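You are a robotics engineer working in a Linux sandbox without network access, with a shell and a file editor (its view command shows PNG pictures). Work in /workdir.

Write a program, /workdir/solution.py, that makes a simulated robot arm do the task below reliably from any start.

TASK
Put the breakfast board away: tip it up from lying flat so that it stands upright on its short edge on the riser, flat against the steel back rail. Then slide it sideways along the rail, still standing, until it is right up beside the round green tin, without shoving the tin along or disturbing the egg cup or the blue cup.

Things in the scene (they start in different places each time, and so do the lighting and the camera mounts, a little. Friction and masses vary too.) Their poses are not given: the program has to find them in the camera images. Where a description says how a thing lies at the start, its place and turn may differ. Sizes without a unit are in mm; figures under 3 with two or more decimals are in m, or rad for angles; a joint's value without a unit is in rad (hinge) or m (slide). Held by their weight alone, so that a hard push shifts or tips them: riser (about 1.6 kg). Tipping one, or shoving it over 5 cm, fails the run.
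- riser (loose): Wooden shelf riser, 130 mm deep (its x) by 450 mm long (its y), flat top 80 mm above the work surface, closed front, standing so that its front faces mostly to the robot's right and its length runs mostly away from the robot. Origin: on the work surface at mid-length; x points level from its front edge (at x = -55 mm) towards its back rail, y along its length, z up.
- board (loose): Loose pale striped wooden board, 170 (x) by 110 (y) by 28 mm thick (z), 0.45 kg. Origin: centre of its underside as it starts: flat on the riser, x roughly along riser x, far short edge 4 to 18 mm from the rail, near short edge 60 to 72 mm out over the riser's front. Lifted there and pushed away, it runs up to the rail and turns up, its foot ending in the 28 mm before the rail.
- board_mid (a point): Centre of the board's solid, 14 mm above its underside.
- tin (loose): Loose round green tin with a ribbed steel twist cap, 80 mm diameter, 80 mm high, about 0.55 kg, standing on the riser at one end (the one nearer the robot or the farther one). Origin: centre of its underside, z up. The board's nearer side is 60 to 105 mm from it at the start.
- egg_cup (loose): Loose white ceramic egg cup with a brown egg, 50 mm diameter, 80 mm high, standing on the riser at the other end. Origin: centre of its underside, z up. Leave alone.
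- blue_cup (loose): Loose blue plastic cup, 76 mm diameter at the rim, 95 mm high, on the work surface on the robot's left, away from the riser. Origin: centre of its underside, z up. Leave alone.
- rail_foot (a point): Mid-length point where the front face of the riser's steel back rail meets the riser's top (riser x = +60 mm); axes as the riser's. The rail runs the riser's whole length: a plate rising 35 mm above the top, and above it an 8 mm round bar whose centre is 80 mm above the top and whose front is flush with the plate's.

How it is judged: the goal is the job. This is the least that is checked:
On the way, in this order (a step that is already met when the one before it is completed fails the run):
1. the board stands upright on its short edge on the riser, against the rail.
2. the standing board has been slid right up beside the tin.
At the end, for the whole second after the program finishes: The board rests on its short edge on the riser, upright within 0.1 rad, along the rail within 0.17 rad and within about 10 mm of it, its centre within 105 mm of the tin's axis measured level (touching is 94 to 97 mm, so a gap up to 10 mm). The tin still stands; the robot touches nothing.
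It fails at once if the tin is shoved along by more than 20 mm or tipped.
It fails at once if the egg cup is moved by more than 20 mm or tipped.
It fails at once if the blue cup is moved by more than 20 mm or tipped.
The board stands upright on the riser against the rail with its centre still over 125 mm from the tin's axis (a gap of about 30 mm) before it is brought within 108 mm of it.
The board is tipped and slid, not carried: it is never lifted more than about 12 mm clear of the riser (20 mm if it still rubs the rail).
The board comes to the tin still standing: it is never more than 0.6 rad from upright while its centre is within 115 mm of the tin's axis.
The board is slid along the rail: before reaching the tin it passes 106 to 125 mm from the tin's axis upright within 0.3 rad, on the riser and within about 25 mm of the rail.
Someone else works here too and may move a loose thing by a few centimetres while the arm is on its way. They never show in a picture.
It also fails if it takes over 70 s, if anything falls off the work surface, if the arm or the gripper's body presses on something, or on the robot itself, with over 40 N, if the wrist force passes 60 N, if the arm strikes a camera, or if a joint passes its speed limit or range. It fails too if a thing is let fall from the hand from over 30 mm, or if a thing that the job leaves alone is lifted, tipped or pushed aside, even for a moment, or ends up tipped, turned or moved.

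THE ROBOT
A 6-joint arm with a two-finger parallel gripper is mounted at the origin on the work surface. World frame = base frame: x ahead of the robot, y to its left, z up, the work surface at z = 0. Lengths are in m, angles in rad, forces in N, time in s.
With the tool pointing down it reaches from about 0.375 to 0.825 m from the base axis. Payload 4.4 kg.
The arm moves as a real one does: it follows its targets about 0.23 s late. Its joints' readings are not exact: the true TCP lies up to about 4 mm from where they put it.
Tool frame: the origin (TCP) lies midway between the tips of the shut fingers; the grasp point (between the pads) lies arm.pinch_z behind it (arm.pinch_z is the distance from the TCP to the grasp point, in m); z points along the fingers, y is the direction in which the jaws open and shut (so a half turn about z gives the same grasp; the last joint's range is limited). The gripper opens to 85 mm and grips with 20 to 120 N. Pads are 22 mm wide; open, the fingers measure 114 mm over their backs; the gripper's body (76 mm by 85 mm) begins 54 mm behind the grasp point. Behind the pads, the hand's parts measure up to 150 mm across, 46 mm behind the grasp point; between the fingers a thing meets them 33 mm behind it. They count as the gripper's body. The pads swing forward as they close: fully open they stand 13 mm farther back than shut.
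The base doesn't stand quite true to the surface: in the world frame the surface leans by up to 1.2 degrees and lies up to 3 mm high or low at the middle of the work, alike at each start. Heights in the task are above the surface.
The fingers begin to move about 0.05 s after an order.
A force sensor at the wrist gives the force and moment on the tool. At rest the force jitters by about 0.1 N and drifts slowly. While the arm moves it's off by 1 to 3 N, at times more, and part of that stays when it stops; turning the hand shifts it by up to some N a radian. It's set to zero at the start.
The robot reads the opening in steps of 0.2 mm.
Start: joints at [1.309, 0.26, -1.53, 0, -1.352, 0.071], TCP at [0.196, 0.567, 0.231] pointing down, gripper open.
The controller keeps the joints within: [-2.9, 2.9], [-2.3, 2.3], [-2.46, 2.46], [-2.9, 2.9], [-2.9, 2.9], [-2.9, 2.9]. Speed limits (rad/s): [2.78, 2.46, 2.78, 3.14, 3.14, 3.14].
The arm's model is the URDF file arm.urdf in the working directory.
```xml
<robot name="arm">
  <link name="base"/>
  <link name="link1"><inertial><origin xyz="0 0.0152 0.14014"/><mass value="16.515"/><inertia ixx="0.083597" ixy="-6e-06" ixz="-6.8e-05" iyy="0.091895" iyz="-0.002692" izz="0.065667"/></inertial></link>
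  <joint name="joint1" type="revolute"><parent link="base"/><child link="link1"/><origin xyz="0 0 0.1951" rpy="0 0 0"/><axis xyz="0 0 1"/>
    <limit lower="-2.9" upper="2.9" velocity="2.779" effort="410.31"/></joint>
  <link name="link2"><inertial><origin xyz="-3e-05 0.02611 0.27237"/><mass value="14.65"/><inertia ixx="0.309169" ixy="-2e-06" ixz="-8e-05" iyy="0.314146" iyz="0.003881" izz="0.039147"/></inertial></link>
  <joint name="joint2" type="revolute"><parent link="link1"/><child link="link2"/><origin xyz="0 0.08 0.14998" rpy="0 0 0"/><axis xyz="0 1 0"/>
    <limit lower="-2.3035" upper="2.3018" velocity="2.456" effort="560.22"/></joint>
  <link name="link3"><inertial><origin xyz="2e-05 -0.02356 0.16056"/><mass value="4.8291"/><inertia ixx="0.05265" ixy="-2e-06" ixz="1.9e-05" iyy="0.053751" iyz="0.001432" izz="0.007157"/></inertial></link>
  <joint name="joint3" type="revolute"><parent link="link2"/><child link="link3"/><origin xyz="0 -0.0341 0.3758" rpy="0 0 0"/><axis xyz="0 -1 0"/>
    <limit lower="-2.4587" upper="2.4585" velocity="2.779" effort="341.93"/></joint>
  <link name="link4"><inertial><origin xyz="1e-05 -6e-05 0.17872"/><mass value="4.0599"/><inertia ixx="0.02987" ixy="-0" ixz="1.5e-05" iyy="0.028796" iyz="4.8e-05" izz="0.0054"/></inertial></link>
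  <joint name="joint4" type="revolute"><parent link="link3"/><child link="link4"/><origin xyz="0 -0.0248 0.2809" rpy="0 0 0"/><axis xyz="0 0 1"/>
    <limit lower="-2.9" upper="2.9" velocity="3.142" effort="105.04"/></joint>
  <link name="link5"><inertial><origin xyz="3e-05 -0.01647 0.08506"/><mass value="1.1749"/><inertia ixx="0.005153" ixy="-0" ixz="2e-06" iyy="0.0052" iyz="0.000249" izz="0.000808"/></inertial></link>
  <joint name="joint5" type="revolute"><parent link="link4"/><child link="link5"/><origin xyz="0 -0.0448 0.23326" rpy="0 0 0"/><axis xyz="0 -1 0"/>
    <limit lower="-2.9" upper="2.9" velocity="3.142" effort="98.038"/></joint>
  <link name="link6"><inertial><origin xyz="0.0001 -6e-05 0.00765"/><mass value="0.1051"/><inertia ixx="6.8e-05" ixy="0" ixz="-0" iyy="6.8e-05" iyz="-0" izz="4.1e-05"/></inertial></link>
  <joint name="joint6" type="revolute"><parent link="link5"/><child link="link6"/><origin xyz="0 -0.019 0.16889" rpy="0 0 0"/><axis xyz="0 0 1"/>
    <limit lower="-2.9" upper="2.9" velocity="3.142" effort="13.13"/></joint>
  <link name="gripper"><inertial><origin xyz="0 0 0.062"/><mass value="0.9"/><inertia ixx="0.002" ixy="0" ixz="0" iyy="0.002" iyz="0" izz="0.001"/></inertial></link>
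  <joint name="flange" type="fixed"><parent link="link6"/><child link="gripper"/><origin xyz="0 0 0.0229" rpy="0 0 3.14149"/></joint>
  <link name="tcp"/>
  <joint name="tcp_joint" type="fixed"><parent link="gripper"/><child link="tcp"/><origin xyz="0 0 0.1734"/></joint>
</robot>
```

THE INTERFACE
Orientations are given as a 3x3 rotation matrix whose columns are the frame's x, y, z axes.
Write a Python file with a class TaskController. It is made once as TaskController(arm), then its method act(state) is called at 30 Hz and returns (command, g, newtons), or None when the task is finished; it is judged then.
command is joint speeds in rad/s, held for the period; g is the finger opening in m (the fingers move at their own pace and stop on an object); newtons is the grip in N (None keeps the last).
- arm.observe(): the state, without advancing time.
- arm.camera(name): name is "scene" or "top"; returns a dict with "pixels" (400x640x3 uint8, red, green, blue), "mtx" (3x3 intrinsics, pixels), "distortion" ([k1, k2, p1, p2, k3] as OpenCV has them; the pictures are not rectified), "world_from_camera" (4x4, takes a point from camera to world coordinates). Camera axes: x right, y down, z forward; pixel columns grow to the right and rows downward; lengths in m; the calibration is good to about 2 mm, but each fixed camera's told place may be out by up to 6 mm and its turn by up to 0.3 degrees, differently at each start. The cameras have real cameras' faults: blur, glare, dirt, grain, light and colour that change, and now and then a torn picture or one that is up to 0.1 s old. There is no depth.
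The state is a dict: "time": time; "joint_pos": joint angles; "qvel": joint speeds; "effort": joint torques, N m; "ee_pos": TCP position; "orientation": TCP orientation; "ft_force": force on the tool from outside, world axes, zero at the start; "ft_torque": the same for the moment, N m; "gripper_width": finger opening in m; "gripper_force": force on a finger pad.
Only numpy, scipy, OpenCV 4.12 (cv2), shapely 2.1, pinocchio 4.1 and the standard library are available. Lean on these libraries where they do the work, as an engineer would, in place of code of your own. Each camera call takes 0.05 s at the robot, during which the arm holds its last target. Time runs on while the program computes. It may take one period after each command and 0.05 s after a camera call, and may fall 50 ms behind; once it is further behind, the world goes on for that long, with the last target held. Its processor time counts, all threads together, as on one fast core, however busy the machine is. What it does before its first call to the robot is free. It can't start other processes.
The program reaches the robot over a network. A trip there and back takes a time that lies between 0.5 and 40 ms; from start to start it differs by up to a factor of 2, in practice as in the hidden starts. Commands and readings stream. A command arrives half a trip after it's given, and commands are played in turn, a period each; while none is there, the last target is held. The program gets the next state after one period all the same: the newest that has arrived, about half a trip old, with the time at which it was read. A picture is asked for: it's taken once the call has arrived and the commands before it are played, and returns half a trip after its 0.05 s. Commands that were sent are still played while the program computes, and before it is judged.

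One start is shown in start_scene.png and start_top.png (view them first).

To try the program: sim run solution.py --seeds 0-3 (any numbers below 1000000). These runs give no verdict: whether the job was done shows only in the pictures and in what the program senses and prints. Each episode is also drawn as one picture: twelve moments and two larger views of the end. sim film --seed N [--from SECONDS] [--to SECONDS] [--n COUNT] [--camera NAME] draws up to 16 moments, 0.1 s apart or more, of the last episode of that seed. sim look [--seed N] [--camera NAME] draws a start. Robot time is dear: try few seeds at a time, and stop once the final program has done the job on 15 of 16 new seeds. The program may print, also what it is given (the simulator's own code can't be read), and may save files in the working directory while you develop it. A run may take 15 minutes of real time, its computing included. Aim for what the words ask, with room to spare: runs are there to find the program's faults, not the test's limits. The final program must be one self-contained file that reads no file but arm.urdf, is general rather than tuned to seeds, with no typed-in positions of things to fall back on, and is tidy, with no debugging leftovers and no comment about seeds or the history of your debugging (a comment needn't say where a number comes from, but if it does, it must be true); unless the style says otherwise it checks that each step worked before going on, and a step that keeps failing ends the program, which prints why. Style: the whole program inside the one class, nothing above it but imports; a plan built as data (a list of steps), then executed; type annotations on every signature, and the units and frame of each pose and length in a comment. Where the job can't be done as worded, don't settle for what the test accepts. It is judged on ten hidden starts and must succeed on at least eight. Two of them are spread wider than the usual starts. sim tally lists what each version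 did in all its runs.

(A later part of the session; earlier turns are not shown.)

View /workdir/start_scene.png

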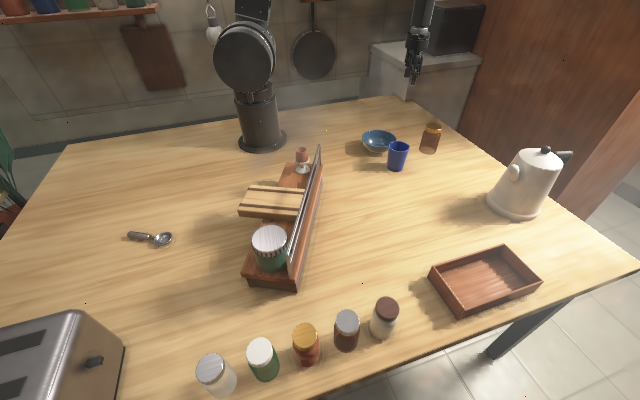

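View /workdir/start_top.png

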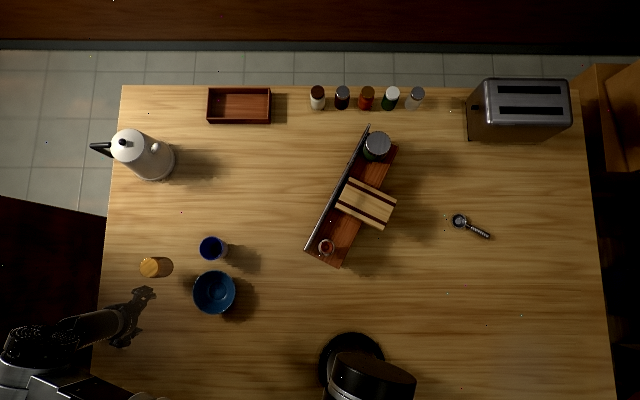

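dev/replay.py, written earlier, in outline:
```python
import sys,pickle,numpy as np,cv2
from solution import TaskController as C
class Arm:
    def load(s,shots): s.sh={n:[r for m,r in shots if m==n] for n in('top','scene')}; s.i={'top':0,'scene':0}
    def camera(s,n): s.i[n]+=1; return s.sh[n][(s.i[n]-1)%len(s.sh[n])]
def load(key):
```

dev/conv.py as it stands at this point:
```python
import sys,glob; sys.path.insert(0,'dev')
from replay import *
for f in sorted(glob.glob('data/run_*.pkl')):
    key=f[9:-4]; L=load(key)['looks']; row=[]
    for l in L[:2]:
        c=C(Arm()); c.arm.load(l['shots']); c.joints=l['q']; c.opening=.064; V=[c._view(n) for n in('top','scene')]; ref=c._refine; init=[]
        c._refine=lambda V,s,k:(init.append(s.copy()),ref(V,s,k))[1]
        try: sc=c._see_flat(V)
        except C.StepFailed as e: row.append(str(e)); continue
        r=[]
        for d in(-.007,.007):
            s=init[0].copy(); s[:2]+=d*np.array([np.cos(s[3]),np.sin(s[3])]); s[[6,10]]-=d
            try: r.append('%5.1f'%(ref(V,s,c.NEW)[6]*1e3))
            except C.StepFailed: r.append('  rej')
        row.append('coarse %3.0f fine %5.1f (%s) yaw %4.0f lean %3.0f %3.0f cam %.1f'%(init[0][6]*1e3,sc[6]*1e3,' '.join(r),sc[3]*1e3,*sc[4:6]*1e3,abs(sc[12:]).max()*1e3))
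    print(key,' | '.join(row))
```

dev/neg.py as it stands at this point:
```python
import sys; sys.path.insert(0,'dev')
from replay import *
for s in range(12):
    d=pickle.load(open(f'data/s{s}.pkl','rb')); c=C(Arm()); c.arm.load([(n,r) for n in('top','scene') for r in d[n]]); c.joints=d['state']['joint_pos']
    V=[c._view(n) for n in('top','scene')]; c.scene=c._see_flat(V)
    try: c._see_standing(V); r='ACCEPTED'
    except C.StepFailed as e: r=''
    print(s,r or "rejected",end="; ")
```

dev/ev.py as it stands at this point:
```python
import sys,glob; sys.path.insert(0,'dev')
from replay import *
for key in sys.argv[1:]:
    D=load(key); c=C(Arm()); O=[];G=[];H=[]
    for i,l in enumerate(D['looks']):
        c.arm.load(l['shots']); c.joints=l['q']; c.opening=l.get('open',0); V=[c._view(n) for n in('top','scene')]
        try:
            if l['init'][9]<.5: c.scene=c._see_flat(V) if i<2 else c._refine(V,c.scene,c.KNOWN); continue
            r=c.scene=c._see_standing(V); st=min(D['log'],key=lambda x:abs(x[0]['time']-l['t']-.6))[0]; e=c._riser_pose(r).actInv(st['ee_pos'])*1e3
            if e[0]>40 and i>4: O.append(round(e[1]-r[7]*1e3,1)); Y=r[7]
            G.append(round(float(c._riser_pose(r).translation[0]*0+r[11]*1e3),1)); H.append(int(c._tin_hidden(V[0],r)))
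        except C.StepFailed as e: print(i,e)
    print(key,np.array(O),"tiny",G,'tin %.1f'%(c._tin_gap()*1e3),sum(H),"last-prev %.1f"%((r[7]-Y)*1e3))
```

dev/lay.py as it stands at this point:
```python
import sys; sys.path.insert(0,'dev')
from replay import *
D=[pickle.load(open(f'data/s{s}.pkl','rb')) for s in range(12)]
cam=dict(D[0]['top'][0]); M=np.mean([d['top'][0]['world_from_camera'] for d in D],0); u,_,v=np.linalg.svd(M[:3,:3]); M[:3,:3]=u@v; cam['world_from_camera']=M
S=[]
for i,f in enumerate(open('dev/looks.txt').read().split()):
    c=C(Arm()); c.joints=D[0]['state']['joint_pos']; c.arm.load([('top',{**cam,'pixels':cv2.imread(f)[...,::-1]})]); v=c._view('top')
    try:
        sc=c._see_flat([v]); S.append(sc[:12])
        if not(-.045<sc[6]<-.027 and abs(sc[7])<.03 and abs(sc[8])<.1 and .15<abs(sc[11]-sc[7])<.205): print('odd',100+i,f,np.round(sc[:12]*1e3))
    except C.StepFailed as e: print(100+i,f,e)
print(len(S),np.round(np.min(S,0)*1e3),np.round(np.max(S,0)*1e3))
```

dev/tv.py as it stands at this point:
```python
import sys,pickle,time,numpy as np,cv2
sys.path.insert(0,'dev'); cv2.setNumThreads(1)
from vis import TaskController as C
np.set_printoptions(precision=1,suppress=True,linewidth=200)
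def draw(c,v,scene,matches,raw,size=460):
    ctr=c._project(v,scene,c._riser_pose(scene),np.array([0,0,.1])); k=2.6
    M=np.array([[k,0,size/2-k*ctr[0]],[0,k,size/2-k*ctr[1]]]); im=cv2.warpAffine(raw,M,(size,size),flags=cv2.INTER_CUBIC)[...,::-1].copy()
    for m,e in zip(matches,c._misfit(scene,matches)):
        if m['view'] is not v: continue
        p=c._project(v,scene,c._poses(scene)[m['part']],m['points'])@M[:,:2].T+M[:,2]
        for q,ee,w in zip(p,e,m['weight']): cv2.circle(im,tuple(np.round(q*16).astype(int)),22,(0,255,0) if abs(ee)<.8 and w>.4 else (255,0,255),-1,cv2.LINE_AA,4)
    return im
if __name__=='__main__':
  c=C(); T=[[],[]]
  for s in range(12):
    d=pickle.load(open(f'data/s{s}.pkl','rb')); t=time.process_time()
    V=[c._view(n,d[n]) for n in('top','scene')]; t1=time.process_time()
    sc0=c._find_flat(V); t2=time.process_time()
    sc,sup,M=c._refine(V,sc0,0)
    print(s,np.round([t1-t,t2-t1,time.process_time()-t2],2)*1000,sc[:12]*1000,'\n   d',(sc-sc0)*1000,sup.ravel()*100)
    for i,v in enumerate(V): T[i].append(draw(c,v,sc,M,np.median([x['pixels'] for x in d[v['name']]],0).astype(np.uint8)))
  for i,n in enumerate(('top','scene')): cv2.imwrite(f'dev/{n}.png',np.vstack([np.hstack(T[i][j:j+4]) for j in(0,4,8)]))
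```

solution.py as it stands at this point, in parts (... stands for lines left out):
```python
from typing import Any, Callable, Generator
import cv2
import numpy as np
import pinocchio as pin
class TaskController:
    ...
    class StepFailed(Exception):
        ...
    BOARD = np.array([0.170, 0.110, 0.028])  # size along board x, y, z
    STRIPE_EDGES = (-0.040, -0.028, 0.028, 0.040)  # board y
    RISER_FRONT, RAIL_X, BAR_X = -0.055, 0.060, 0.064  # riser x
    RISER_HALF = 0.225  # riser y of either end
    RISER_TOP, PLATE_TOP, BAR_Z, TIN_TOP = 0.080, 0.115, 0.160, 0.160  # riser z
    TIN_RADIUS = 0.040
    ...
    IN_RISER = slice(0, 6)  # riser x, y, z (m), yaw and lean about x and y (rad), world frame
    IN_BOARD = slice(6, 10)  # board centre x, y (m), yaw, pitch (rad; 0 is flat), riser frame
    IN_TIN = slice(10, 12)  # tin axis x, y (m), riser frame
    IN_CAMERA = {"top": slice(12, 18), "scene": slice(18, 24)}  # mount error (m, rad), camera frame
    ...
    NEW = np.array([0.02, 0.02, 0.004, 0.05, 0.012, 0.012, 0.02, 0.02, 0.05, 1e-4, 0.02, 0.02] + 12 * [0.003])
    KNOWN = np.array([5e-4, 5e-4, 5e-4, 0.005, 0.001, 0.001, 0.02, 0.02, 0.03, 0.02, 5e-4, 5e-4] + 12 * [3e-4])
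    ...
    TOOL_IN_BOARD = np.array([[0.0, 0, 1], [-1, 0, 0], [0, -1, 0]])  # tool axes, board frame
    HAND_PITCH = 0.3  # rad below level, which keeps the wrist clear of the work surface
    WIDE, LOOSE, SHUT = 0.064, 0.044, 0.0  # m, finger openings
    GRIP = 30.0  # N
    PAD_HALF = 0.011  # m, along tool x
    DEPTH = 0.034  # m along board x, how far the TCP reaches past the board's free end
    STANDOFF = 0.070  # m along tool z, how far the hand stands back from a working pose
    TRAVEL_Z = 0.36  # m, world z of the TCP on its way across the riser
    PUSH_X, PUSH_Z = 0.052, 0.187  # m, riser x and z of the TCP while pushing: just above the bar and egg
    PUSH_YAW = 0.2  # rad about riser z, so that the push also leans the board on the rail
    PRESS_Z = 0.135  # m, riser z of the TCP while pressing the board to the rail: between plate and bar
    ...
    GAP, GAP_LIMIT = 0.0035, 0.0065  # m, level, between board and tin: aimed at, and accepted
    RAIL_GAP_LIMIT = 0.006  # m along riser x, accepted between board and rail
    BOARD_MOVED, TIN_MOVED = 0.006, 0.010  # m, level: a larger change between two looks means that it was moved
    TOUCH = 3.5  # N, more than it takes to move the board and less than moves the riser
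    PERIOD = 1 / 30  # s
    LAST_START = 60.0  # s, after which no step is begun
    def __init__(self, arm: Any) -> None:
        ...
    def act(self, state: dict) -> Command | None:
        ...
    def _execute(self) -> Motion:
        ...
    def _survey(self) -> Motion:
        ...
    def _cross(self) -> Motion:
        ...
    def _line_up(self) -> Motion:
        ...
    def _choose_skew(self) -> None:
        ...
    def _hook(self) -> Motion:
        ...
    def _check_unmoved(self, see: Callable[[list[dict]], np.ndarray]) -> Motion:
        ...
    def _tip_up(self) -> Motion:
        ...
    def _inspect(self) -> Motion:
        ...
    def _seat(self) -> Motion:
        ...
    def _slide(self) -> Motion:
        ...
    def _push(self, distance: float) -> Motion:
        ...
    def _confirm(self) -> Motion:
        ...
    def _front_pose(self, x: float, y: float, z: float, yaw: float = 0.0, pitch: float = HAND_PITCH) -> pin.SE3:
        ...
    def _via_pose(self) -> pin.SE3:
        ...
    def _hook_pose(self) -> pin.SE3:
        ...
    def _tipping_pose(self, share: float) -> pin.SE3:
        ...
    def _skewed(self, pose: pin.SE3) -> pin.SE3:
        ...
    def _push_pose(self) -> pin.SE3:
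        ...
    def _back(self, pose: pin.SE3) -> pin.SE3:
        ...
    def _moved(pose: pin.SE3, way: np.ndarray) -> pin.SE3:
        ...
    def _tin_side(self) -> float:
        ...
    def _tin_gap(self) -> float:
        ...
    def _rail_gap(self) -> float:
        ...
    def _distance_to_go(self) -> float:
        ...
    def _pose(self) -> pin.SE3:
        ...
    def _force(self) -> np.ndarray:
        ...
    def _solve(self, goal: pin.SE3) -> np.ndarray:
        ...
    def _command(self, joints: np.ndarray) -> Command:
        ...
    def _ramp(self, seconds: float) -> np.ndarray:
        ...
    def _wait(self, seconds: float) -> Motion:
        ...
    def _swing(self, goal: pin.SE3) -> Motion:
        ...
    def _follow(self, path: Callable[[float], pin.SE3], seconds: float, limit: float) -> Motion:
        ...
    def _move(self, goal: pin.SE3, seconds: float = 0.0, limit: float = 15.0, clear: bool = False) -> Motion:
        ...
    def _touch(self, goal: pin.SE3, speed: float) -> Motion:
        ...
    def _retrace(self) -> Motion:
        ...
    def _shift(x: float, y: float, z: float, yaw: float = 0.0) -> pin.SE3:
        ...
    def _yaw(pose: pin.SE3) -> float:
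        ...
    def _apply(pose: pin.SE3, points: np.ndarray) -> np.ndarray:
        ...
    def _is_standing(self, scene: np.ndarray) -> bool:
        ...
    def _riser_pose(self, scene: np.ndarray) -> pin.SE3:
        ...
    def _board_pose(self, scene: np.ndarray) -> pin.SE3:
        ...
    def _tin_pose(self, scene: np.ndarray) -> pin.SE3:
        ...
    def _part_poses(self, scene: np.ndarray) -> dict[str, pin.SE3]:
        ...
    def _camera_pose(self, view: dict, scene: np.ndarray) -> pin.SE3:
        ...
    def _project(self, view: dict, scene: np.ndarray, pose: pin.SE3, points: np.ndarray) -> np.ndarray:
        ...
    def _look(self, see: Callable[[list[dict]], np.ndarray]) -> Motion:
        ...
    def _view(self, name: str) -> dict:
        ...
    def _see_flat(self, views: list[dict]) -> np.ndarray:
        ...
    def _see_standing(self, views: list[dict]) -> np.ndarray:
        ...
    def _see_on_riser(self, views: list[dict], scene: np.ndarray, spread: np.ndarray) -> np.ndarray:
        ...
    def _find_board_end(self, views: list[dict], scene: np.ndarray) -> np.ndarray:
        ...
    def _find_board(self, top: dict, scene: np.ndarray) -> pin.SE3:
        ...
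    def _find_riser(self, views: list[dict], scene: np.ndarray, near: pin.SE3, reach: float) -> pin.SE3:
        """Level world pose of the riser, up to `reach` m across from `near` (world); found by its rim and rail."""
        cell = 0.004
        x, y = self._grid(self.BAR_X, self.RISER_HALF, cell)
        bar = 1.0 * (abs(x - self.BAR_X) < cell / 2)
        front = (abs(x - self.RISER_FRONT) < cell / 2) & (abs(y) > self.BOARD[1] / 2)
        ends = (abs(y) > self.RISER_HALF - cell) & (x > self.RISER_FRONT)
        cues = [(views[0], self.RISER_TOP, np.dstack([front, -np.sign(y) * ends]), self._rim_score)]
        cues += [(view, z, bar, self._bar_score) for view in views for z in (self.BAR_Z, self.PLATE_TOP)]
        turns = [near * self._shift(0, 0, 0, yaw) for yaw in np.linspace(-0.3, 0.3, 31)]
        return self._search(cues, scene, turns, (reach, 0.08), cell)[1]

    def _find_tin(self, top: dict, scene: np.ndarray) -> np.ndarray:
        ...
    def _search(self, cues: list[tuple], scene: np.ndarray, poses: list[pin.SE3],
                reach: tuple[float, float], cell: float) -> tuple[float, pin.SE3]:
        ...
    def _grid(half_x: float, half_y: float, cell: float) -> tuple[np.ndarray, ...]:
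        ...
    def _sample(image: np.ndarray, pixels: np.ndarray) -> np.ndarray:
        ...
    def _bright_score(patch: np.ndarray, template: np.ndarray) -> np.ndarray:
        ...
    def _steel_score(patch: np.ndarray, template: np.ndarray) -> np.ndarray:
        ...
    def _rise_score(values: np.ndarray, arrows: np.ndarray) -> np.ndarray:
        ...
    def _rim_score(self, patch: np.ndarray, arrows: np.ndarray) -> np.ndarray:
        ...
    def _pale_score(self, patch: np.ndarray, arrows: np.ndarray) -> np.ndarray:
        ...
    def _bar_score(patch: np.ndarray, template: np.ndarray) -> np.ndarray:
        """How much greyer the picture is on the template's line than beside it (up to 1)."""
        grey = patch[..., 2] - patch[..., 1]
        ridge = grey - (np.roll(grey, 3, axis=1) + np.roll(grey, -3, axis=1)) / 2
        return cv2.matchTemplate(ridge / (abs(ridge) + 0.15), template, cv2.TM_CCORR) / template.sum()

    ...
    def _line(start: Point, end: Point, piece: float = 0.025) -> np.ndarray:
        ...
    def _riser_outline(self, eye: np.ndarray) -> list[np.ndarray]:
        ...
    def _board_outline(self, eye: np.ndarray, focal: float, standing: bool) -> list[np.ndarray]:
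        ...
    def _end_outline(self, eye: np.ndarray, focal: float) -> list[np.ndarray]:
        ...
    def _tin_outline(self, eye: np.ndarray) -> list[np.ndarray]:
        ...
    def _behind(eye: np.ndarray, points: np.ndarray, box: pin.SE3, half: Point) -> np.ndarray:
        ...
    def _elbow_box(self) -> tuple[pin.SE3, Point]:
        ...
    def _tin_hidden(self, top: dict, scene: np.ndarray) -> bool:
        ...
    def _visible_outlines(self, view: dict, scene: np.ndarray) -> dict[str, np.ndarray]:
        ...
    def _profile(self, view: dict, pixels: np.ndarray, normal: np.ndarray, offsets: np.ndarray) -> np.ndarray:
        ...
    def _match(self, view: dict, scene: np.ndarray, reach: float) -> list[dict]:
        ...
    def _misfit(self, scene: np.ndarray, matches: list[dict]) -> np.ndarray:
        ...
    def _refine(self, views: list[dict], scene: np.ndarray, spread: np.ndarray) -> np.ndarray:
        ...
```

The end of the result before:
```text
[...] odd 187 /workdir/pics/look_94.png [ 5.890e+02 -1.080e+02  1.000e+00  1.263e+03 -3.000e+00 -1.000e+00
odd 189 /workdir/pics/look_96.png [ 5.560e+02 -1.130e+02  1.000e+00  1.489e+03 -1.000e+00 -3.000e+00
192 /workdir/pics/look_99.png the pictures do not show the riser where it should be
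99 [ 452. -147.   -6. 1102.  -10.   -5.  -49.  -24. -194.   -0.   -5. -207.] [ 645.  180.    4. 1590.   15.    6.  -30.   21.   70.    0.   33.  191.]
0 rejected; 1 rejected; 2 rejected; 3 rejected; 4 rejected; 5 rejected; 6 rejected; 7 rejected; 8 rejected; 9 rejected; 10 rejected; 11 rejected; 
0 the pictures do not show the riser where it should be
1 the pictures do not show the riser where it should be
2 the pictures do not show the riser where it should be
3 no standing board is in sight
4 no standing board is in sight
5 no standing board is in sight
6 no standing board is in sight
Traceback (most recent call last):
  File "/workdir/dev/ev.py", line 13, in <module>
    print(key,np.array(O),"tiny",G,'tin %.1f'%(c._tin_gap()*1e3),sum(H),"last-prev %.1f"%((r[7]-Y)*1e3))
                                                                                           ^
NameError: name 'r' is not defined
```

```bash
cd /workdir; cat > dev/cues.py <<'E'
import sys,glob; sys.path.insert(0,'dev')
from replay import *
for key in('0.31771','0.34092','0.34267','0.32070','0.32103','0.32832'):
    l=load(key)['looks'][0]; c=C(Arm()); c.arm.load(l['shots']); c.joints=l['q']; V=[c._view(n) for n in('top','scene')]
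    s=l['scene'].copy(); d=s[6]+.035; s[:2]+=d*np.array([np.cos(s[3]),np.sin(s[3])]); s[[6,10]]-=d; s[12:]=0; s[[2,4,5]]=0; tr=c._refine(V,s,c.NEW); T=c._shift(*tr[:2],0,tr[3])
    S=c._search; rec=[]; c._search=lambda *a:(rec.append((a,S(*a))),rec[-1][1])[1]; c._refine=lambda V,s,k:s
    try: c._see_flat(V)
    except C.StepFailed: pass
    a,(sc,P)=rec[2]; print(key,'truth x',round(tr[6]*1e3,1),'err',T.actInv(P).translation.round(3),round(c._yaw(T.actInv(P)),2),'found',[round(S([q],a[1],[P],(0,0),.004)[0],2) for q in a[0]],'true',[round(S([q],a[1],[T],(.004,.004),.004)[0],2) for q in a[0]])
E
python3 dev/cues.py
```

```text
0.31771 truth x -33.8 err [ 0.011 -0.002  0.   ] 0.24 found [0.64, 0.45, 0.45, 0.42, 0.41] true [0.32, 0.77, 0.76, 0.65, 0.56]
0.34092 truth x -34.6 err [-0.002 -0.001  0.   ] -0.01 found [0.06, 0.76, 0.79, 0.68, 0.65] true [0.27, 0.79, 0.81, 0.7, 0.67]
0.34267 truth x -33.9 err [-0.001  0.002  0.   ] -0.0 found [1.24, 0.73, 0.84, 0.71, 0.45] true [1.51, 0.8, 0.82, 0.7, 0.41]
0.32070 truth x -37.2 err [-0.003 -0.004  0.   ] 0.01 found [1.08, 0.79, 0.82, 0.68, 0.67] true [1.22, 0.81, 0.83, 0.72, 0.7]
0.32103 truth x -33.3 err [-0.001 -0.     0.   ] -0.0 found [0.62, 0.82, 0.81, 0.69, 0.61] true [0.71, 0.83, 0.84, 0.73, 0.72]
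0.32832 truth x -33.3 err [ 0.003 -0.004  0.   ] 0.0 found [1.17, 0.8, 0.83, 0.54, -0.39] true [1.14, 0.82, 0.83, 0.71, 0.32]
```

```bash
cd /workdir; python3 - <<'E'
s=open('solution.py').read()
def rep(a,b):
    global s
    assert a in s,a
    s=s.replace(a,b)
rep('''        grey = patch[..., 2] - patch[..., 1]
        ridge = grey - (np.roll(grey, 3, axis=1) + np.roll(grey, -3, axis=1)) / 2
''','''        ridge = cv2.filter2D(patch[..., 2] - patch[..., 1], -1, np.array([[-0.5, 0, 0, 1, 0, 0, -0.5]]))
''')
rep("self._grid(self.BAR_X, self.RISER_HALF, cell)","self._grid(self.BAR_X + 3 * cell, self.RISER_HALF, cell)")
rep("& (x > self.RISER_FRONT)\n","& (x > self.RISER_FRONT) & (x < self.RAIL_X)\n")
open('solution.py','w').write(s)
E
python3 dev/cues.py; python3 dev/conv.py | cut -c1-150; sed -i 's/np.round(sc\[:12\]\*1e3))/np.round(sc[:12]*1e3).astype(int).tolist())/' dev/lay.py; python3 dev/lay.py; python3 dev/neg.py; echo;  python3 dev/ev.py 0.34092 0.34038 0.33140 0.33869 0.34997 0.32485 0.32832 0.31069 0.32208 0.33511 0.31173 0.32070 0.34785 0.30758 0.34267 0.32103 0.34743 0.34787 0.31505 2>&1 | sed 's/tiny \[[^]]*\]//'
```

```text
0.31771 truth x -33.8 err [-0.002  0.     0.   ] -0.02 found [0.31, 0.47, 0.46, 0.44, 0.17] true [0.3, 0.66, 0.63, 0.47, 0.21]
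0.34092 truth x -34.6 err [-0.002 -0.001  0.   ] -0.01 found [0.01, 0.65, 0.55, 0.52, 0.54] true [0.26, 0.69, 0.68, 0.52, 0.65]
0.34267 truth x -33.9 err [-0.001  0.002  0.   ] -0.0 found [1.26, 0.67, 0.8, 0.67, 0.38] true [1.52, 0.8, 0.81, 0.66, 0.39]
0.32070 truth x -37.2 err [-0.003 -0.004  0.   ] 0.01 found [1.08, 0.75, 0.74, 0.68, 0.63] true [1.21, 0.79, 0.8, 0.72, 0.7]
0.32103 truth x -33.3 err [-0.001 -0.     0.   ] -0.0 found [0.61, 0.84, 0.8, 0.67, 0.63] true [0.71, 0.84, 0.85, 0.71, 0.75]
0.32832 truth x -33.3 err [ 0.003 -0.004  0.   ] 0.0 found [1.19, 0.78, 0.8, 0.54, -0.4] true [1.16, 0.8, 0.81, 0.67, 0.33]
0.30758 coarse -40 fine -37.6 (-37.7 -37.7) yaw 1200 lean   6   1 cam 1.3 | coarse -40 fine -37.0 (-36.9 -37.2) yaw 1199 lean   7  -1 cam 1.8
0.31069 coarse -36 fine -37.6 (-37.4 -37.4) yaw 1528 lean  16  -3 cam 2.2 | coarse -36 fine -37.4 (-37.3 -37.4) yaw 1528 lean  19  -4 cam 2.5
0.31173 coarse -36 fine -35.0 (-35.1 -34.9) yaw 1134 lean  14   4 cam 1.4 | coarse -36 fine -35.0 (-35.1 -35.1) yaw 1135 lean  14   3 cam 1.6
0.31505 coarse -36 fine -37.5 (-37.7 -37.6) yaw 1108 lean   3   2 cam 1.5 | coarse -36 fine -37.6 (-37.5 -37.5) yaw 1106 lean   6  -0 cam 1.8
0.31771 coarse -36 fine -33.8 (-33.8 -33.9) yaw 1222 lean   7  -5 cam 1.2 | coarse -36 fine -34.0 (-28.6 -33.8) yaw 1221 lean   7  -3 cam 1.1
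0.32070 coarse -40 fine -37.3 (-37.3 -37.3) yaw 1227 lean  17  -2 cam 1.9 | coarse -40 fine -37.2 (-37.2 -37.3) yaw 1227 lean  16  -4 cam 2.1
0.32103 coarse -36 fine -33.5 (-33.2 -33.7) yaw 1447 lean  22  -8 cam 3.2 | coarse -32 fine -32.5 (-32.5 -32.6) yaw 1448 lean  22  -7 cam 3.6
0.32208 coarse -36 fine -34.3 (-33.9 -34.1) yaw 1140 lean  17  -8 cam 2.3 | coarse -36 fine -34.4 (-34.3 -34.5) yaw 1139 lean  16  -6 cam 2.4
0.32485 coarse -32 fine -33.9 (-34.0 -33.8) yaw 1243 lean   9  -4 cam 1.7 | coarse -32 fine -33.4 (-33.4 -33.5) yaw 1242 lean  11  -6 cam 1.5
0.32832 coarse -36 fine -33.2 (-33.2 -33.4) yaw 1105 lean   9   6 cam 2.5 | coarse -32 fine -33.2 (-33.1 -33.1) yaw 1105 lean  12   4 cam 2.4
0.33140 coarse -36 fine -32.5 (-32.6 -32.6) yaw 1484 lean  12  -8 cam 4.7 | coarse -36 fine -32.8 (-32.8 -32.8) yaw 1484 lean  12  -8 cam 4.8
0.33511 coarse -40 fine -37.9 (-37.8 -37.9) yaw 1361 lean   6  -4 cam 1.6 | coarse -40 fine -37.6 (-37.6 -37.7) yaw 1361 lean   6  -4 cam 1.8
0.33869 coarse -32 fine -33.9 (-34.0 -34.1) yaw 1220 lean   7   0 cam 1.9 | coarse -32 fine -34.4 (-31.3 -34.5) yaw 1219 lean  10  -0 cam 1.6
0.34038 coarse -32 fine -33.7 (-33.8 -33.9) yaw 1214 lean  12   2 cam 1.1 | coarse -32 fine -34.2 (-33.9 -34.2) yaw 1214 lean  14   2 cam 1.3
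0.34092 coarse -36 fine -34.7 (-34.6 -34.7) yaw 1154 lean   6  -7 cam 2.3 | coarse -36 fine -34.9 (-34.9 -34.8) yaw 1154 lean   7  -7 cam 2.4
0.34267 coarse -40 fine -34.0 (-34.0 -33.9) yaw 1452 lean   7  -6 cam 1.4 | coarse -36 fine -34.3 (-34.3 -34.4) yaw 1451 lean  11  -6 cam 1.4
0.34743 coarse -36 fine -34.7 (-34.8 -34.8) yaw 1163 lean  15  -6 cam 1.8 | coarse -36 fine -34.5 (-34.9 -35.0) yaw 1163 lean  16  -7 cam 1.6
0.34785 coarse -36 fine -32.7 (-32.6 -32.7) yaw 1271 lean   8   1 cam 1.0 | coarse -36 fine -32.9 (-32.7 -32.8) yaw 1270 lean   5  -0 cam 1.0
0.34787 coarse -32 fine -33.7 (-33.8 -33.7) yaw 1504 lean   7  -9 cam 1.7 | coarse -32 fine -33.8 (-33.7 -33.8) yaw 1504 lean   6  -5 cam 1.7
0.34963 coarse -32 fine -35.5 (-35.5 -35.2) yaw 1528 lean  13  -4 cam 1.7 | coarse -32 fine -35.1 (-35.3 -35.2) yaw 1527 lean  12  -5 cam 1.9
0.34997 coarse -32 fine -37.3 (-37.5 -37.5) yaw 1203 lean   4  -3 cam 2.8 | coarse -32 fine -37.4 (-37.3 -37.3) yaw 1203 lean   5  -2 cam 2.6
odd 103 /workdir/pics/look_10.png [617, -49, 1, 1510, -2, -3, -33, -8, 18, 0, 8, 129]
odd 123 /workdir/pics/look_30.png [593, -139, -4, 1195, 14, -3, -35, 6, -33, 0, 7, 154]
odd 125 /workdir/pics/look_32.png [574, -90, 0, 1218, 1, 0, -38, 11, 49, 0, 4, -137]
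odd 143 /workdir/pics/look_50.png [613, 125, 3, 1420, -3, -3, -36, 18, -55, 0, 7, 168]
odd 155 /workdir/pics/look_62.png [562, 124, 2, 1451, -2, -1, -29, 10, -10, 0, 21, 146]
odd 167 /workdir/pics/look_74.png [464, 121, -2, 1187, 1, 3, -33, -3, 42, 0, 4, -147]
odd 171 /workdir/pics/look_78.png [591, 157, -1, 1254, 7, -4, -25, 4, -13, 0, 26, 185]
odd 187 /workdir/pics/look_94.png [589, -108, 1, 1263, -3, -1, -33, 7, -54, 0, 4, 148]
odd 189 /workdir/pics/look_96.png [556, -113, 1, 1489, -1, -3, -41, -9, -61, 0, 2, -145]
100 [ 452. -147.   -5. 1102.  -11.   -5.  -41.  -24.  -78.   -0.   -5. -207.] [ 642.  175.    4. 1590.   15.    5.  -25.   21.   76.    0.   26.  190.]
0 rejected; 1 rejected; 2 rejected; 3 rejected; 4 rejected; 5 rejected; 6 rejected; 7 rejected; 8 rejected; 9 rejected; 10 rejected; 11 rejected; 
0.34092 [-73.3 -74.5 -74.9 -74.8 -74.4]  tin 4.1 0 last-prev -0.5
0.34038 [65.2 65.5 65.2 65.6 65.5]  tin 3.9 0 last-prev -0.1
0.33140 [-77.4 -77.2 -77.7]  tin 2.3 0 last-prev 0.5
0.33869 [-75.3 -75.  -75.2 -75.4]  tin 1.7 0 last-prev 0.1
0.34997 [-77.1 -77.  -77.1 -78.1 -78.5]  tin 6.7 0 last-prev 0.2
0.32485 [-79.1 -79.8 -79.7 -79.7]  tin 0.1 0 last-prev -0.0
0.32832 [64.9 64.3 64.6 64.5 64.9]  tin 4.1 0 last-prev 0.1
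0.31069 [-79.3 -80.7 -79.3 -80.2]  tin 2.2 0 last-prev -1.0
0.32208 [69.  69.  69.  69.4 68.9 69.2]  tin 2.5 0 last-prev 0.0
0.33511 [65.8 65.6 66.  65.9]  tin 2.6 0 last-prev -0.3
0.31173 [-80.4 -80.5 -80.3 -80.3]  tin 2.4 0 last-prev 0.1
0.32070 [64.5 64.1 65.  65.5]  tin 3.1 0 last-prev 0.1
0.34785 [62.9 63.3 63.2 63.6 63.7]  tin 3.3 0 last-prev -0.5
0.30758 [-78.4 -78.4 -79. ]  tin 2.0 0 last-prev 0.2
0.34267 [68.9 69.2 68.5 69.7]  tin 1.4 0 last-prev -0.3
0.32103 [66.8 67.  67.2 67.5 67.6]  tin 2.7 0 last-prev -0.2
0.34743 [-77.7 -77.4 -77.9 -77.8]  tin 3.2 0 last-prev 0.1
0.34787 [-76.2 -76.6 -76.2 -79.2 -76.  -75.9]  tin 3.7 0 last-prev 0.7
0.31505 [-76.6 -76.8 -76.4 -76.5]  tin 0.6 0 last-prev 1.5
```

```bash
cd /workdir; awk 'length>120{print "long "FNR}' solution.py; md5sum solution.py; for r in 171 400-403 404-407; do sim run solution.py --seeds $r | sed 's/peaks (.*limit)//'; done | tee dev/f2.txt | grep -v "printed:"
```

```text
64c1b34163b2ba0b44f21178de587ea1  solution.py
seed 171: ran (39.81 s, 0.59 s of it while the program computed)
  : {'wrist_N': 6.31, 'joint_speed': 0.36}
    Done: the board stands 3.0 mm from the tin and 3.2 mm from the rail.
seed 171 drawn, picture: /workdir/pics/film_59_171.png
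1 run
seed 400: ran (40.51 s, 0.56 s of it while the program computed)
  : {'wrist_N': 6.12, 'joint_speed': 0.38}
    Done: the board stands 3.5 mm from the tin and 3.8 mm from the rail.
seed 401: ran (39.6 s, 0.56 s of it while the program computed)
  : {'wrist_N': 6.51, 'joint_speed': 0.37}
    Done: the board stands 2.8 mm from the tin and 2.8 mm from the rail.
seed 402: ran (39.87 s, 0.55 s of it while the program computed)
  : {'wrist_N': 4.82, 'joint_speed': 0.39}
    Done: the board stands 2.9 mm from the tin and 0.5 mm from the rail.
seed 403: ran (40.16 s, 0.85 s of it while the program computed)
  : {'wrist_N': 5.9, 'joint_speed': 0.37}
    Done: the board stands 3.2 mm from the tin and 1.8 mm from the rail.
seed 400 drawn, picture: /workdir/pics/film_63_400.png
seed 401 drawn, picture: /workdir/pics/film_63_401.png
seed 402 drawn, picture: /workdir/pics/film_63_402.png
seed 403 drawn, picture: /workdir/pics/film_63_403.png
4 run
seed 404: ran (40.41 s, 0.74 s of it while the program computed)
  : {'wrist_N': 4.12, 'joint_speed': 0.38}
    Done: the board stands 3.6 mm from the tin and 2.0 mm from the rail.
seed 405: ran (40.86 s, 0.93 s of it while the program computed)
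  : {'wrist_N': 4.45, 'joint_speed': 0.37}
    Done: the board stands 3.7 mm from the tin and 2.3 mm from the rail.
seed 406: ran (37.8 s, 0.61 s of it while the program computed)
  : {'wrist_N': 5.32, 'joint_speed': 0.39}
    Done: the board stands 3.2 mm from the tin and 0.1 mm from the rail.
seed 407: ran (40.44 s, 0.62 s of it while the program computed)
  : {'wrist_N': 5.06, 'joint_speed': 0.38}
    Done: the board stands 2.9 mm from the tin and 1.6 mm from the rail.
seed 404 drawn, picture: /workdir/pics/film_67_404.png
seed 405 drawn, picture: /workdir/pics/film_67_405.png
seed 406 drawn, picture: /workdir/pics/film_67_406.png
seed 407 drawn, picture: /workdir/pics/film_67_407.png
4 run
```

```bash
cd /workdir; for r in 408-411 412-415; do sim run solution.py --seeds $r | sed 's/peaks (.*limit)//'; done | tee -a dev/f2.txt | grep -v "printed:"
python3 - <<'E'
import cv2,numpy as np,re
F=[f for f in re.findall(r'picture: (\S+)',open('dev/f2.txt').read()) if '_171' not in f]; T=[];U=[]
for f in F:
    im=cv2.imread(f); t=im[675+90:675+320,225:425]; t=cv2.resize(t,None,fx=2.2,fy=2.0,interpolation=cv2.INTER_CUBIC); cv2.putText(t,f[-7:-4],(5,25),0,.8,(255,255,255),2); T.append(t)
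    a=cv2.cvtColor(im[:225,:300],cv2.COLOR_BGR2GRAY); b=cv2.cvtColor(im[450:675,900:1200],cv2.COLOR_BGR2GRAY)
    u=cv2.resize(np.dstack([b,b,a])[50:190,80:240],None,fx=2.8,fy=2.8,interpolation=cv2.INTER_CUBIC); cv2.putText(u,f[-7:-4],(5,25),0,.8,(255,255,255),2); U.append(u)
for n,X in(('r',T),('p',U)): cv2.imwrite(f'dev/{n}.png',np.vstack([np.hstack(X[i:i+4]) for i in range(0,16,4)]))
E
```

View /workdir/dev/r.png

View /workdir/dev/p.png

```text
seed 408: ran (36.71 s, 2.47 s of it while the program computed)
  : {'wrist_N': 6.12, 'joint_speed': 0.39}
    Could not see it standing: the pictures do not show the tin where it should be.
    Could not find the board: no flat board is in sight.
    Could not find the board: no flat board is in sight.
    Giving up: no tries are left to find the board.
seed 409: ran (39.58 s, 0.87 s of it while the program computed)
  : {'wrist_N': 6.22, 'joint_speed': 0.37}
    Done: the board stands 3.3 mm from the tin and 4.5 mm from the rail.
seed 410: ran (39.65 s, 0.55 s of it while the program computed)
  : {'wrist_N': 6.04, 'joint_speed': 0.36}
    Done: the board stands 2.9 mm from the tin and 1.9 mm from the rail.
seed 411: ran (39.58 s, 0.41 s of it while the program computed)
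  : {'wrist_N': 4.59, 'joint_speed': 0.37}
    Done: the board stands 3.7 mm from the tin and 1.1 mm from the rail.
seed 408 drawn, picture: /workdir/pics/film_71_408.png
seed 409 drawn, picture: /workdir/pics/film_71_409.png
seed 410 drawn, picture: /workdir/pics/film_71_410.png
seed 411 drawn, picture: /workdir/pics/film_71_411.png
4 run
seed 412: ran (42.78 s, 0.74 s of it while the program computed)
  : {'wrist_N': 4.99, 'joint_speed': 0.39}
    Done: the board stands 3.3 mm from the tin and 1.5 mm from the rail.
seed 413: ran (40.65 s, 0.56 s of it while the program computed)
  : {'wrist_N': 5.07, 'joint_speed': 0.38}
    Done: the board stands 3.2 mm from the tin and 1.2 mm from the rail.
seed 414: ran (39.83 s, 0.76 s of it while the program computed)
  : {'wrist_N': 8.71, 'joint_speed': 0.37}
    Done: the board stands 3.5 mm from the tin and 1.8 mm from the rail.
seed 415: ran (39.8 s, 0.72 s of it while the program computed)
  : {'wrist_N': 3.81, 'joint_speed': 0.38}
    Done: the board stands 2.8 mm from the tin and 2.1 mm from the rail.
seed 412 drawn, picture: /workdir/pics/film_75_412.png
seed 413 drawn, picture: /workdir/pics/film_75_413.png
seed 414 drawn, picture: /workdir/pics/film_75_414.png
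seed 415 drawn, picture: /workdir/pics/film_75_415.png
4 run
```

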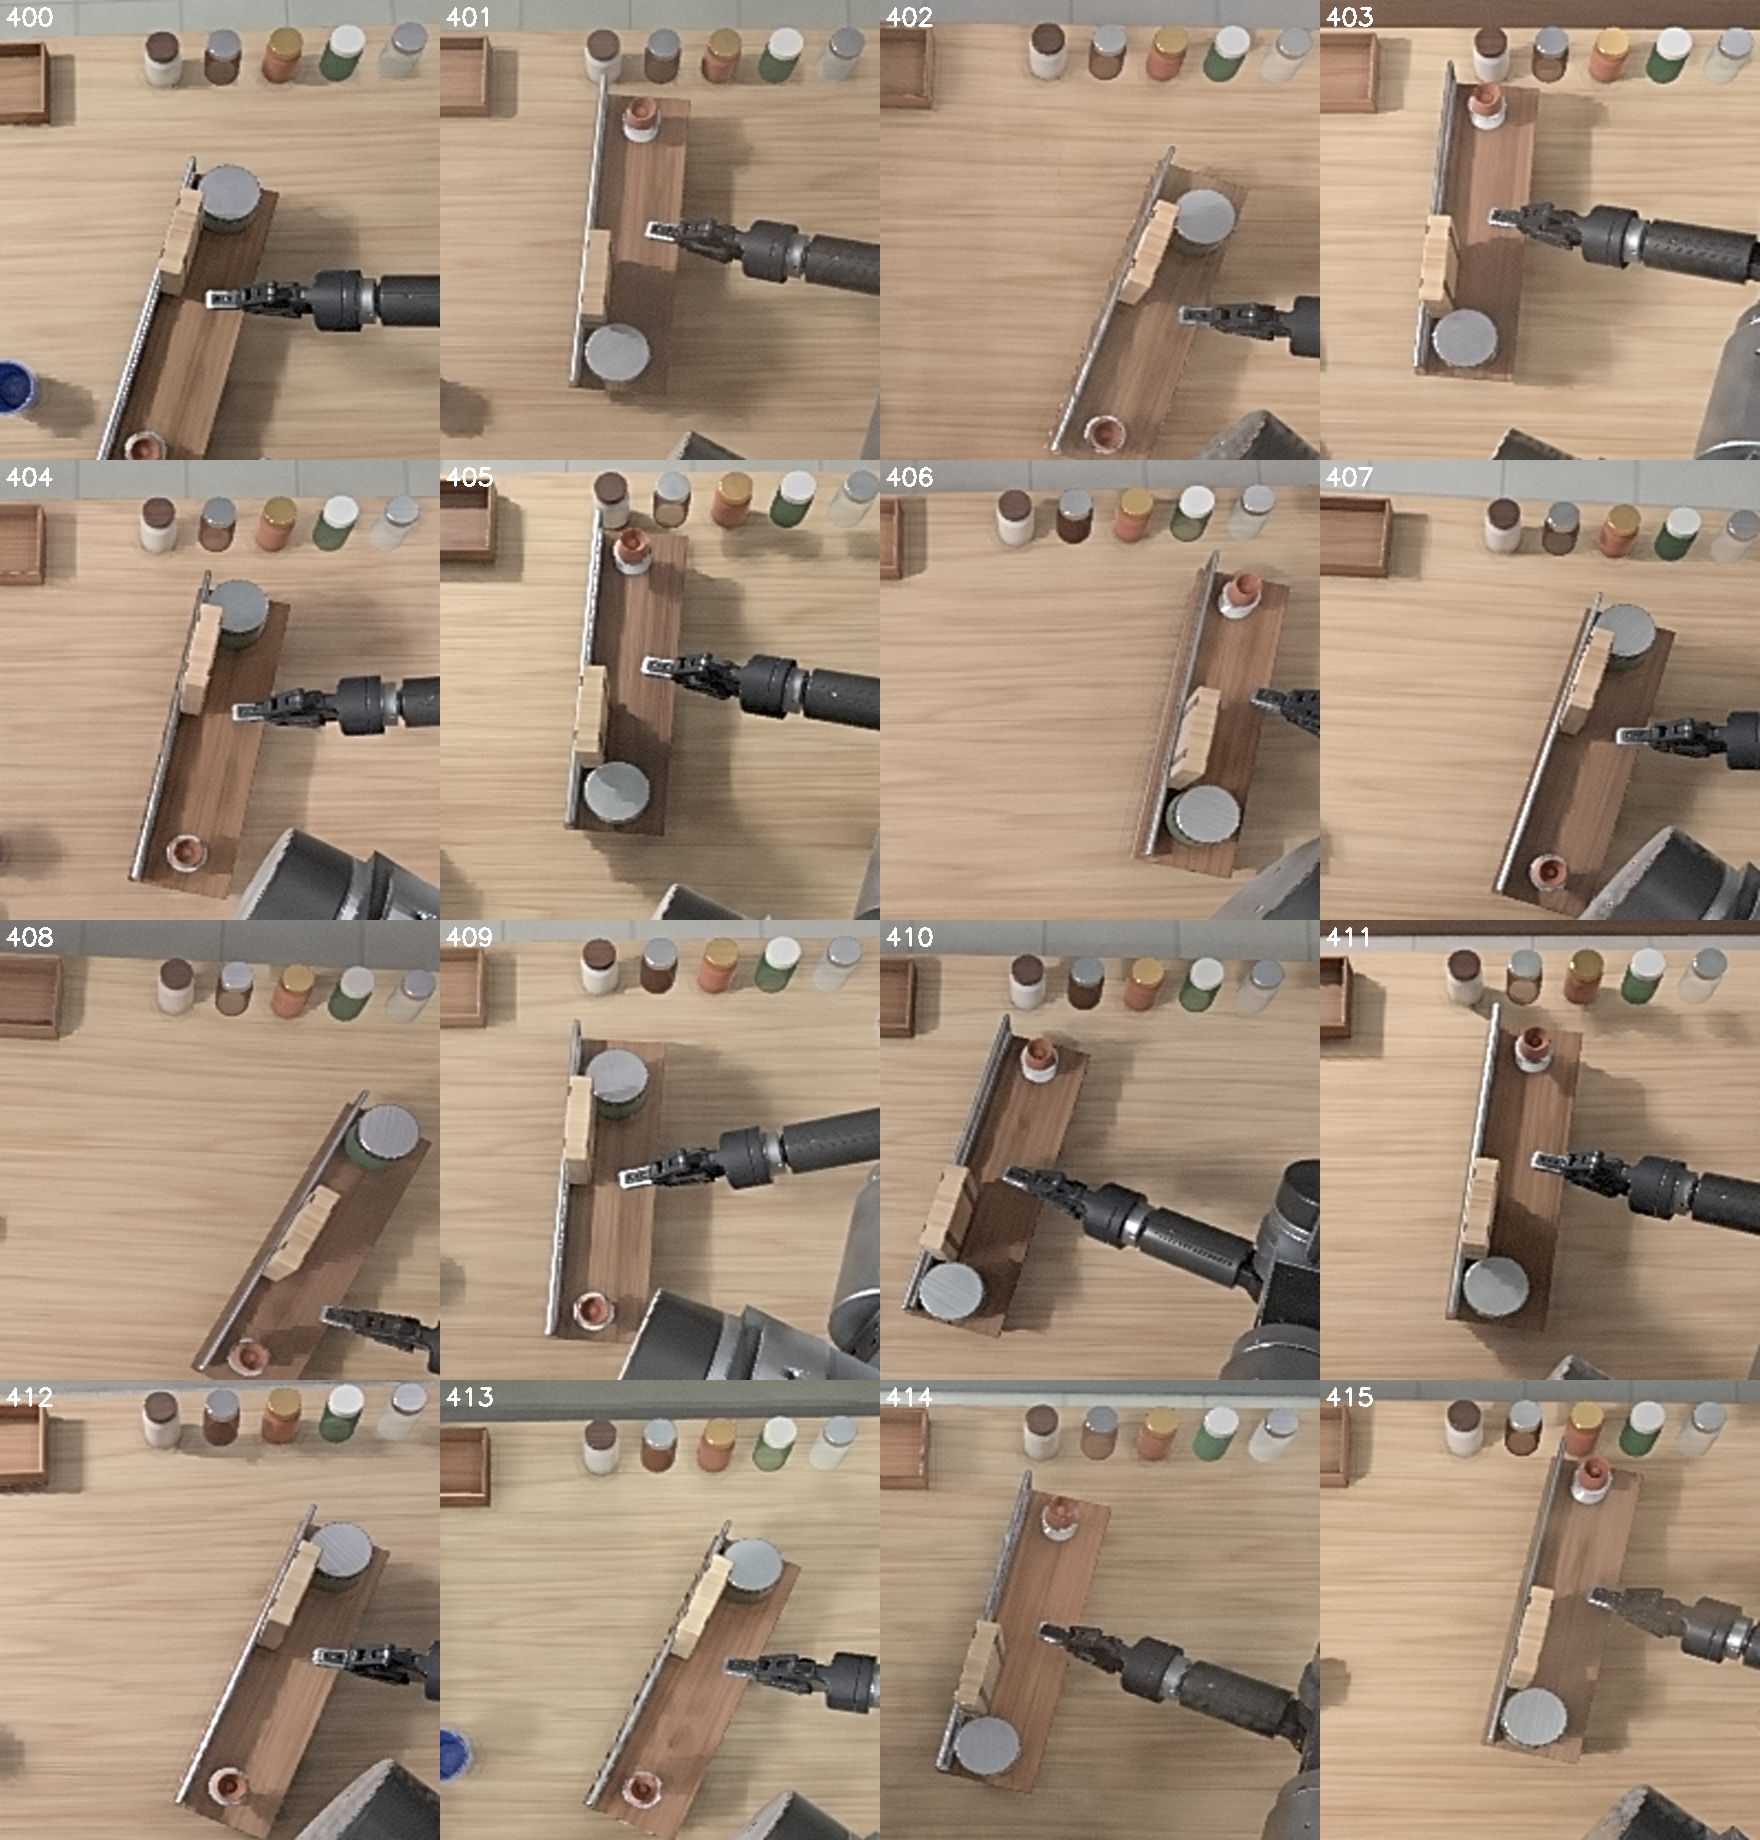

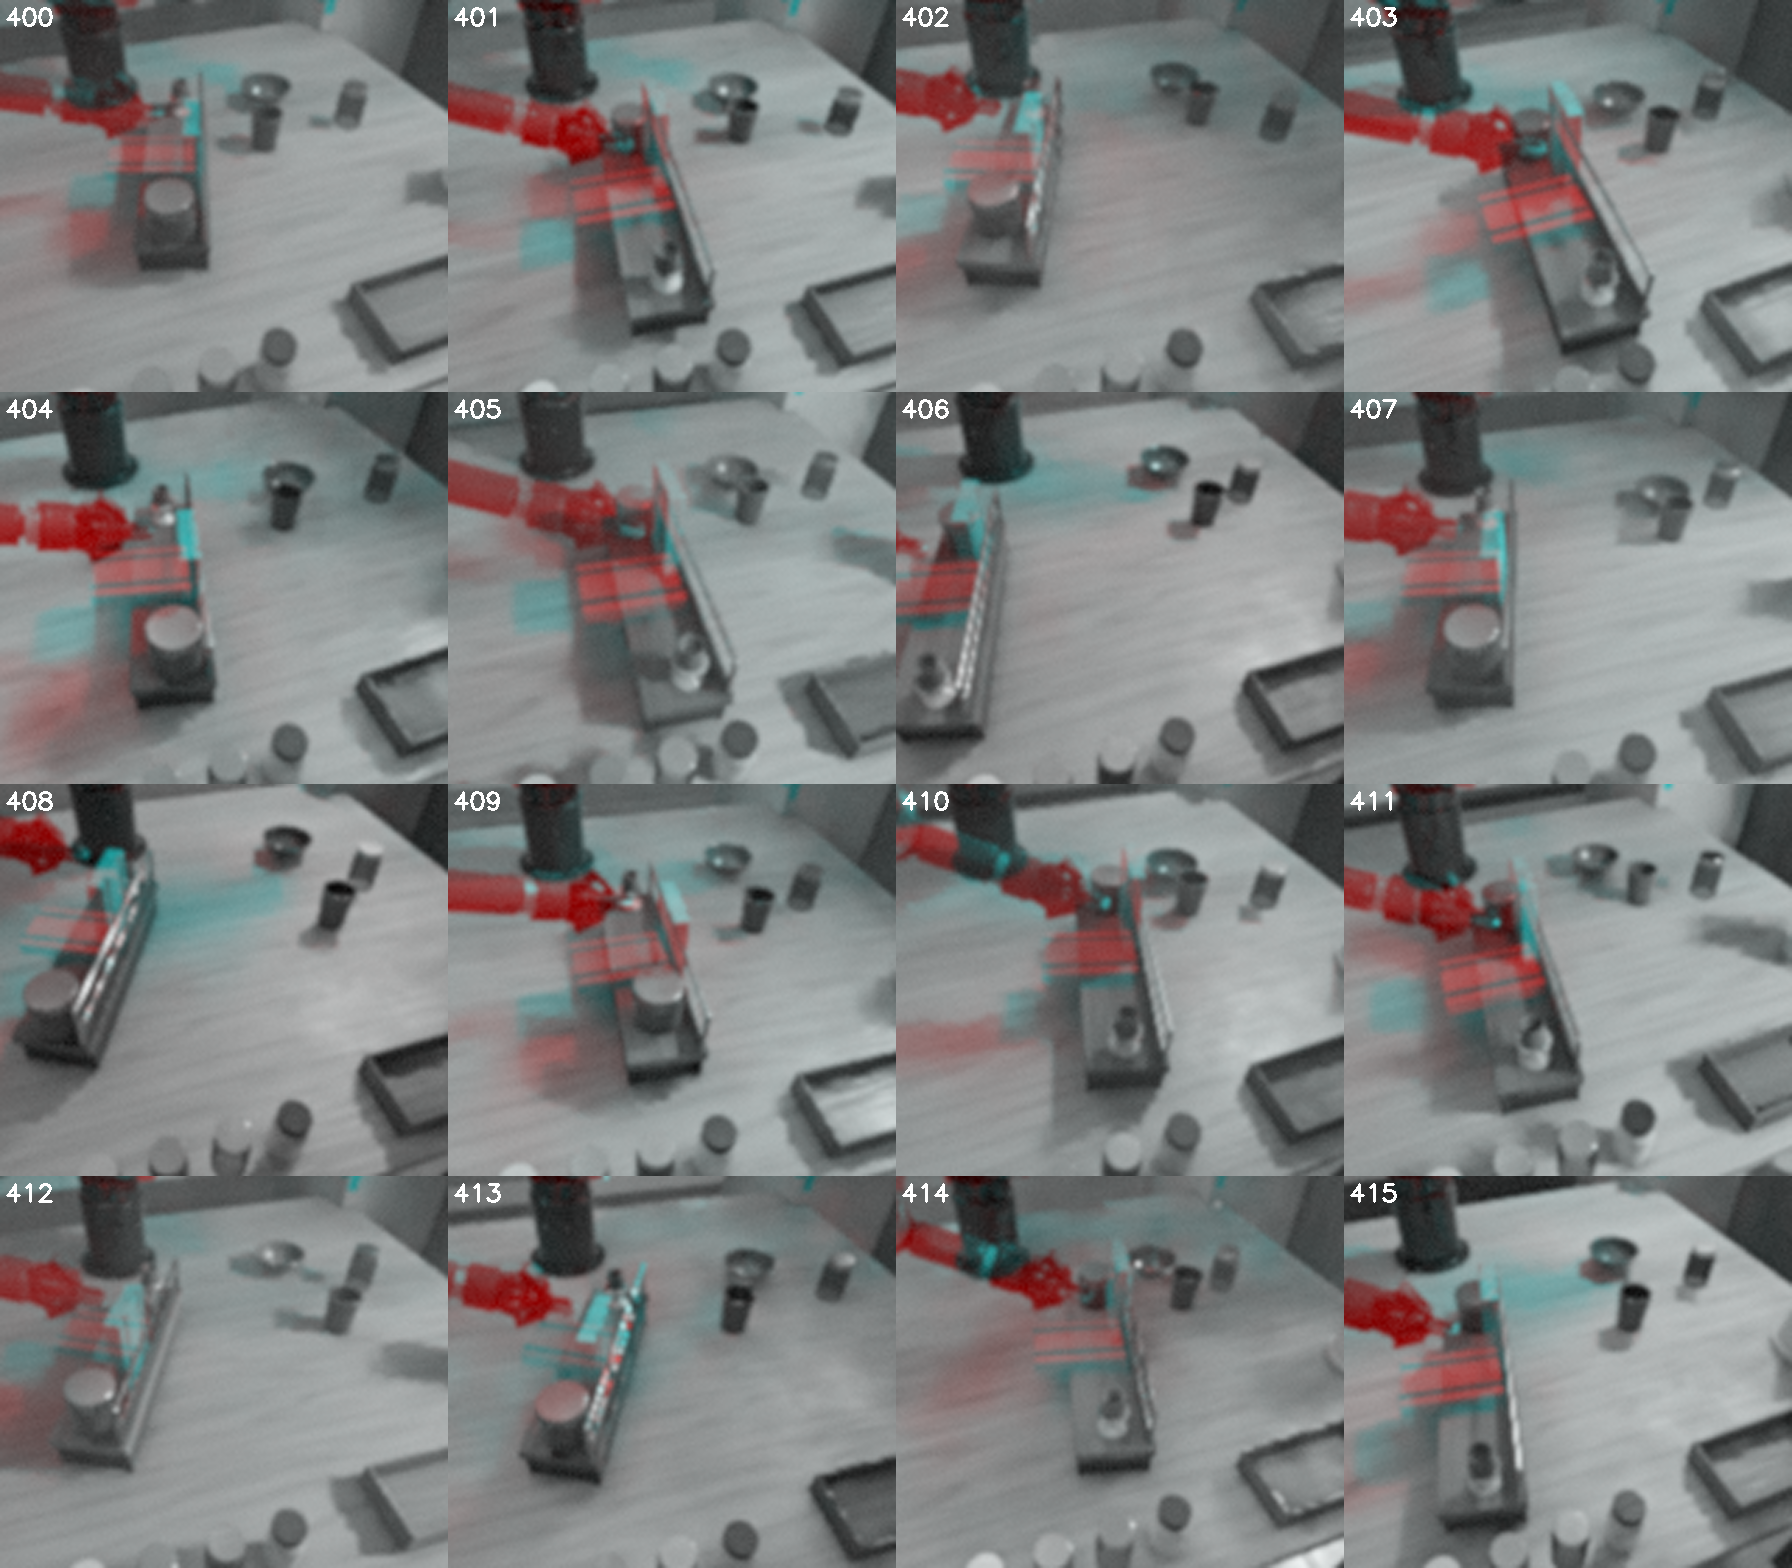

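```bash
cd /workdir; md5sum solution.py; sim tally; python3 - <<'E'
import ast
t=ast.parse(open('solution.py').read()); print([type(n).__name__ for n in t.body])
print([f.name for f in ast.walk(t) if isinstance(f,ast.FunctionDef) and (f.returns is None or any(a.annotation is None for a in f.args.args if a.arg!='self'))])
E
grep -n -i "seed\|debug\|pickle\|open(" solution.py; rm -rf data __pycache__ dev/__pycache__; ls
```

```text
64c1b34163b2ba0b44f21178de587ea1  solution.py
versions 1-4: 21 runs
version 5, dev/logged.py: 6 runs, on seeds 5-10; peak wrist force 6 N, highest fall 0 mm, largest shift of a thing to be left alone 0 mm
version 6, dev/logged.py: 2 runs, on seeds 112,129; peak wrist force 4 N, highest fall 0 mm, largest shift of a thing to be left alone 0 mm
version 7, dev/faultA.py: 1 runs, on seeds 116; peak wrist force 5 N, highest fall 0 mm, largest shift of a thing to be left alone 0 mm
version 8, dev/faultB.py: 1 runs, on seeds 9; peak wrist force 6 N, highest fall 0 mm, largest shift of a thing to be left alone 0 mm
version 9, dev/faultA.py: 1 runs, on seeds 1; peak wrist force 14 N, highest fall 19 mm, largest shift of a thing to be left alone 0 mm
version 10, dev/faultA.py: 1 runs, on seeds 1; peak wrist force 6 N, highest fall 0 mm, largest shift of a thing to be left alone 0 mm
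version 11, solution.py: 8 runs, on seeds 200-207; peak wrist force 7 N, highest fall 0 mm, largest shift of a thing to be left alone 0 mm
version 12, dev/logged.py: 2 runs, on seeds 203,206; peak wrist force 4 N, highest fall 0 mm, largest shift of a thing to be left alone 0 mm
version 13, solution.py: 9 runs, on seeds 203,300-307; peak wrist force 6 N, highest fall 0 mm, largest shift of a thing to be left alone 0 mm
version 14, dev/logged.py: 2 runs, on seeds 300,303; peak wrist force 6 N, highest fall 0 mm, largest shift of a thing to be left alone 0 mm
version 15, dev/logged.py: 4 runs, on seeds 103,171,179,300; peak wrist force 6 N, highest fall 0 mm, largest shift of a thing to be left alone 0 mm
version 16, solution.py as it stands: 17 runs, on seeds 171,400-415; peak wrist force 9 N, highest fall 0 mm, largest shift of a thing to be left alone 0 mm
['ImportFrom', 'Import', 'Import', 'Import', 'ClassDef']
[]
arm.urdf
dev
pics
solution.py
start_scene.png
start_top.png
```

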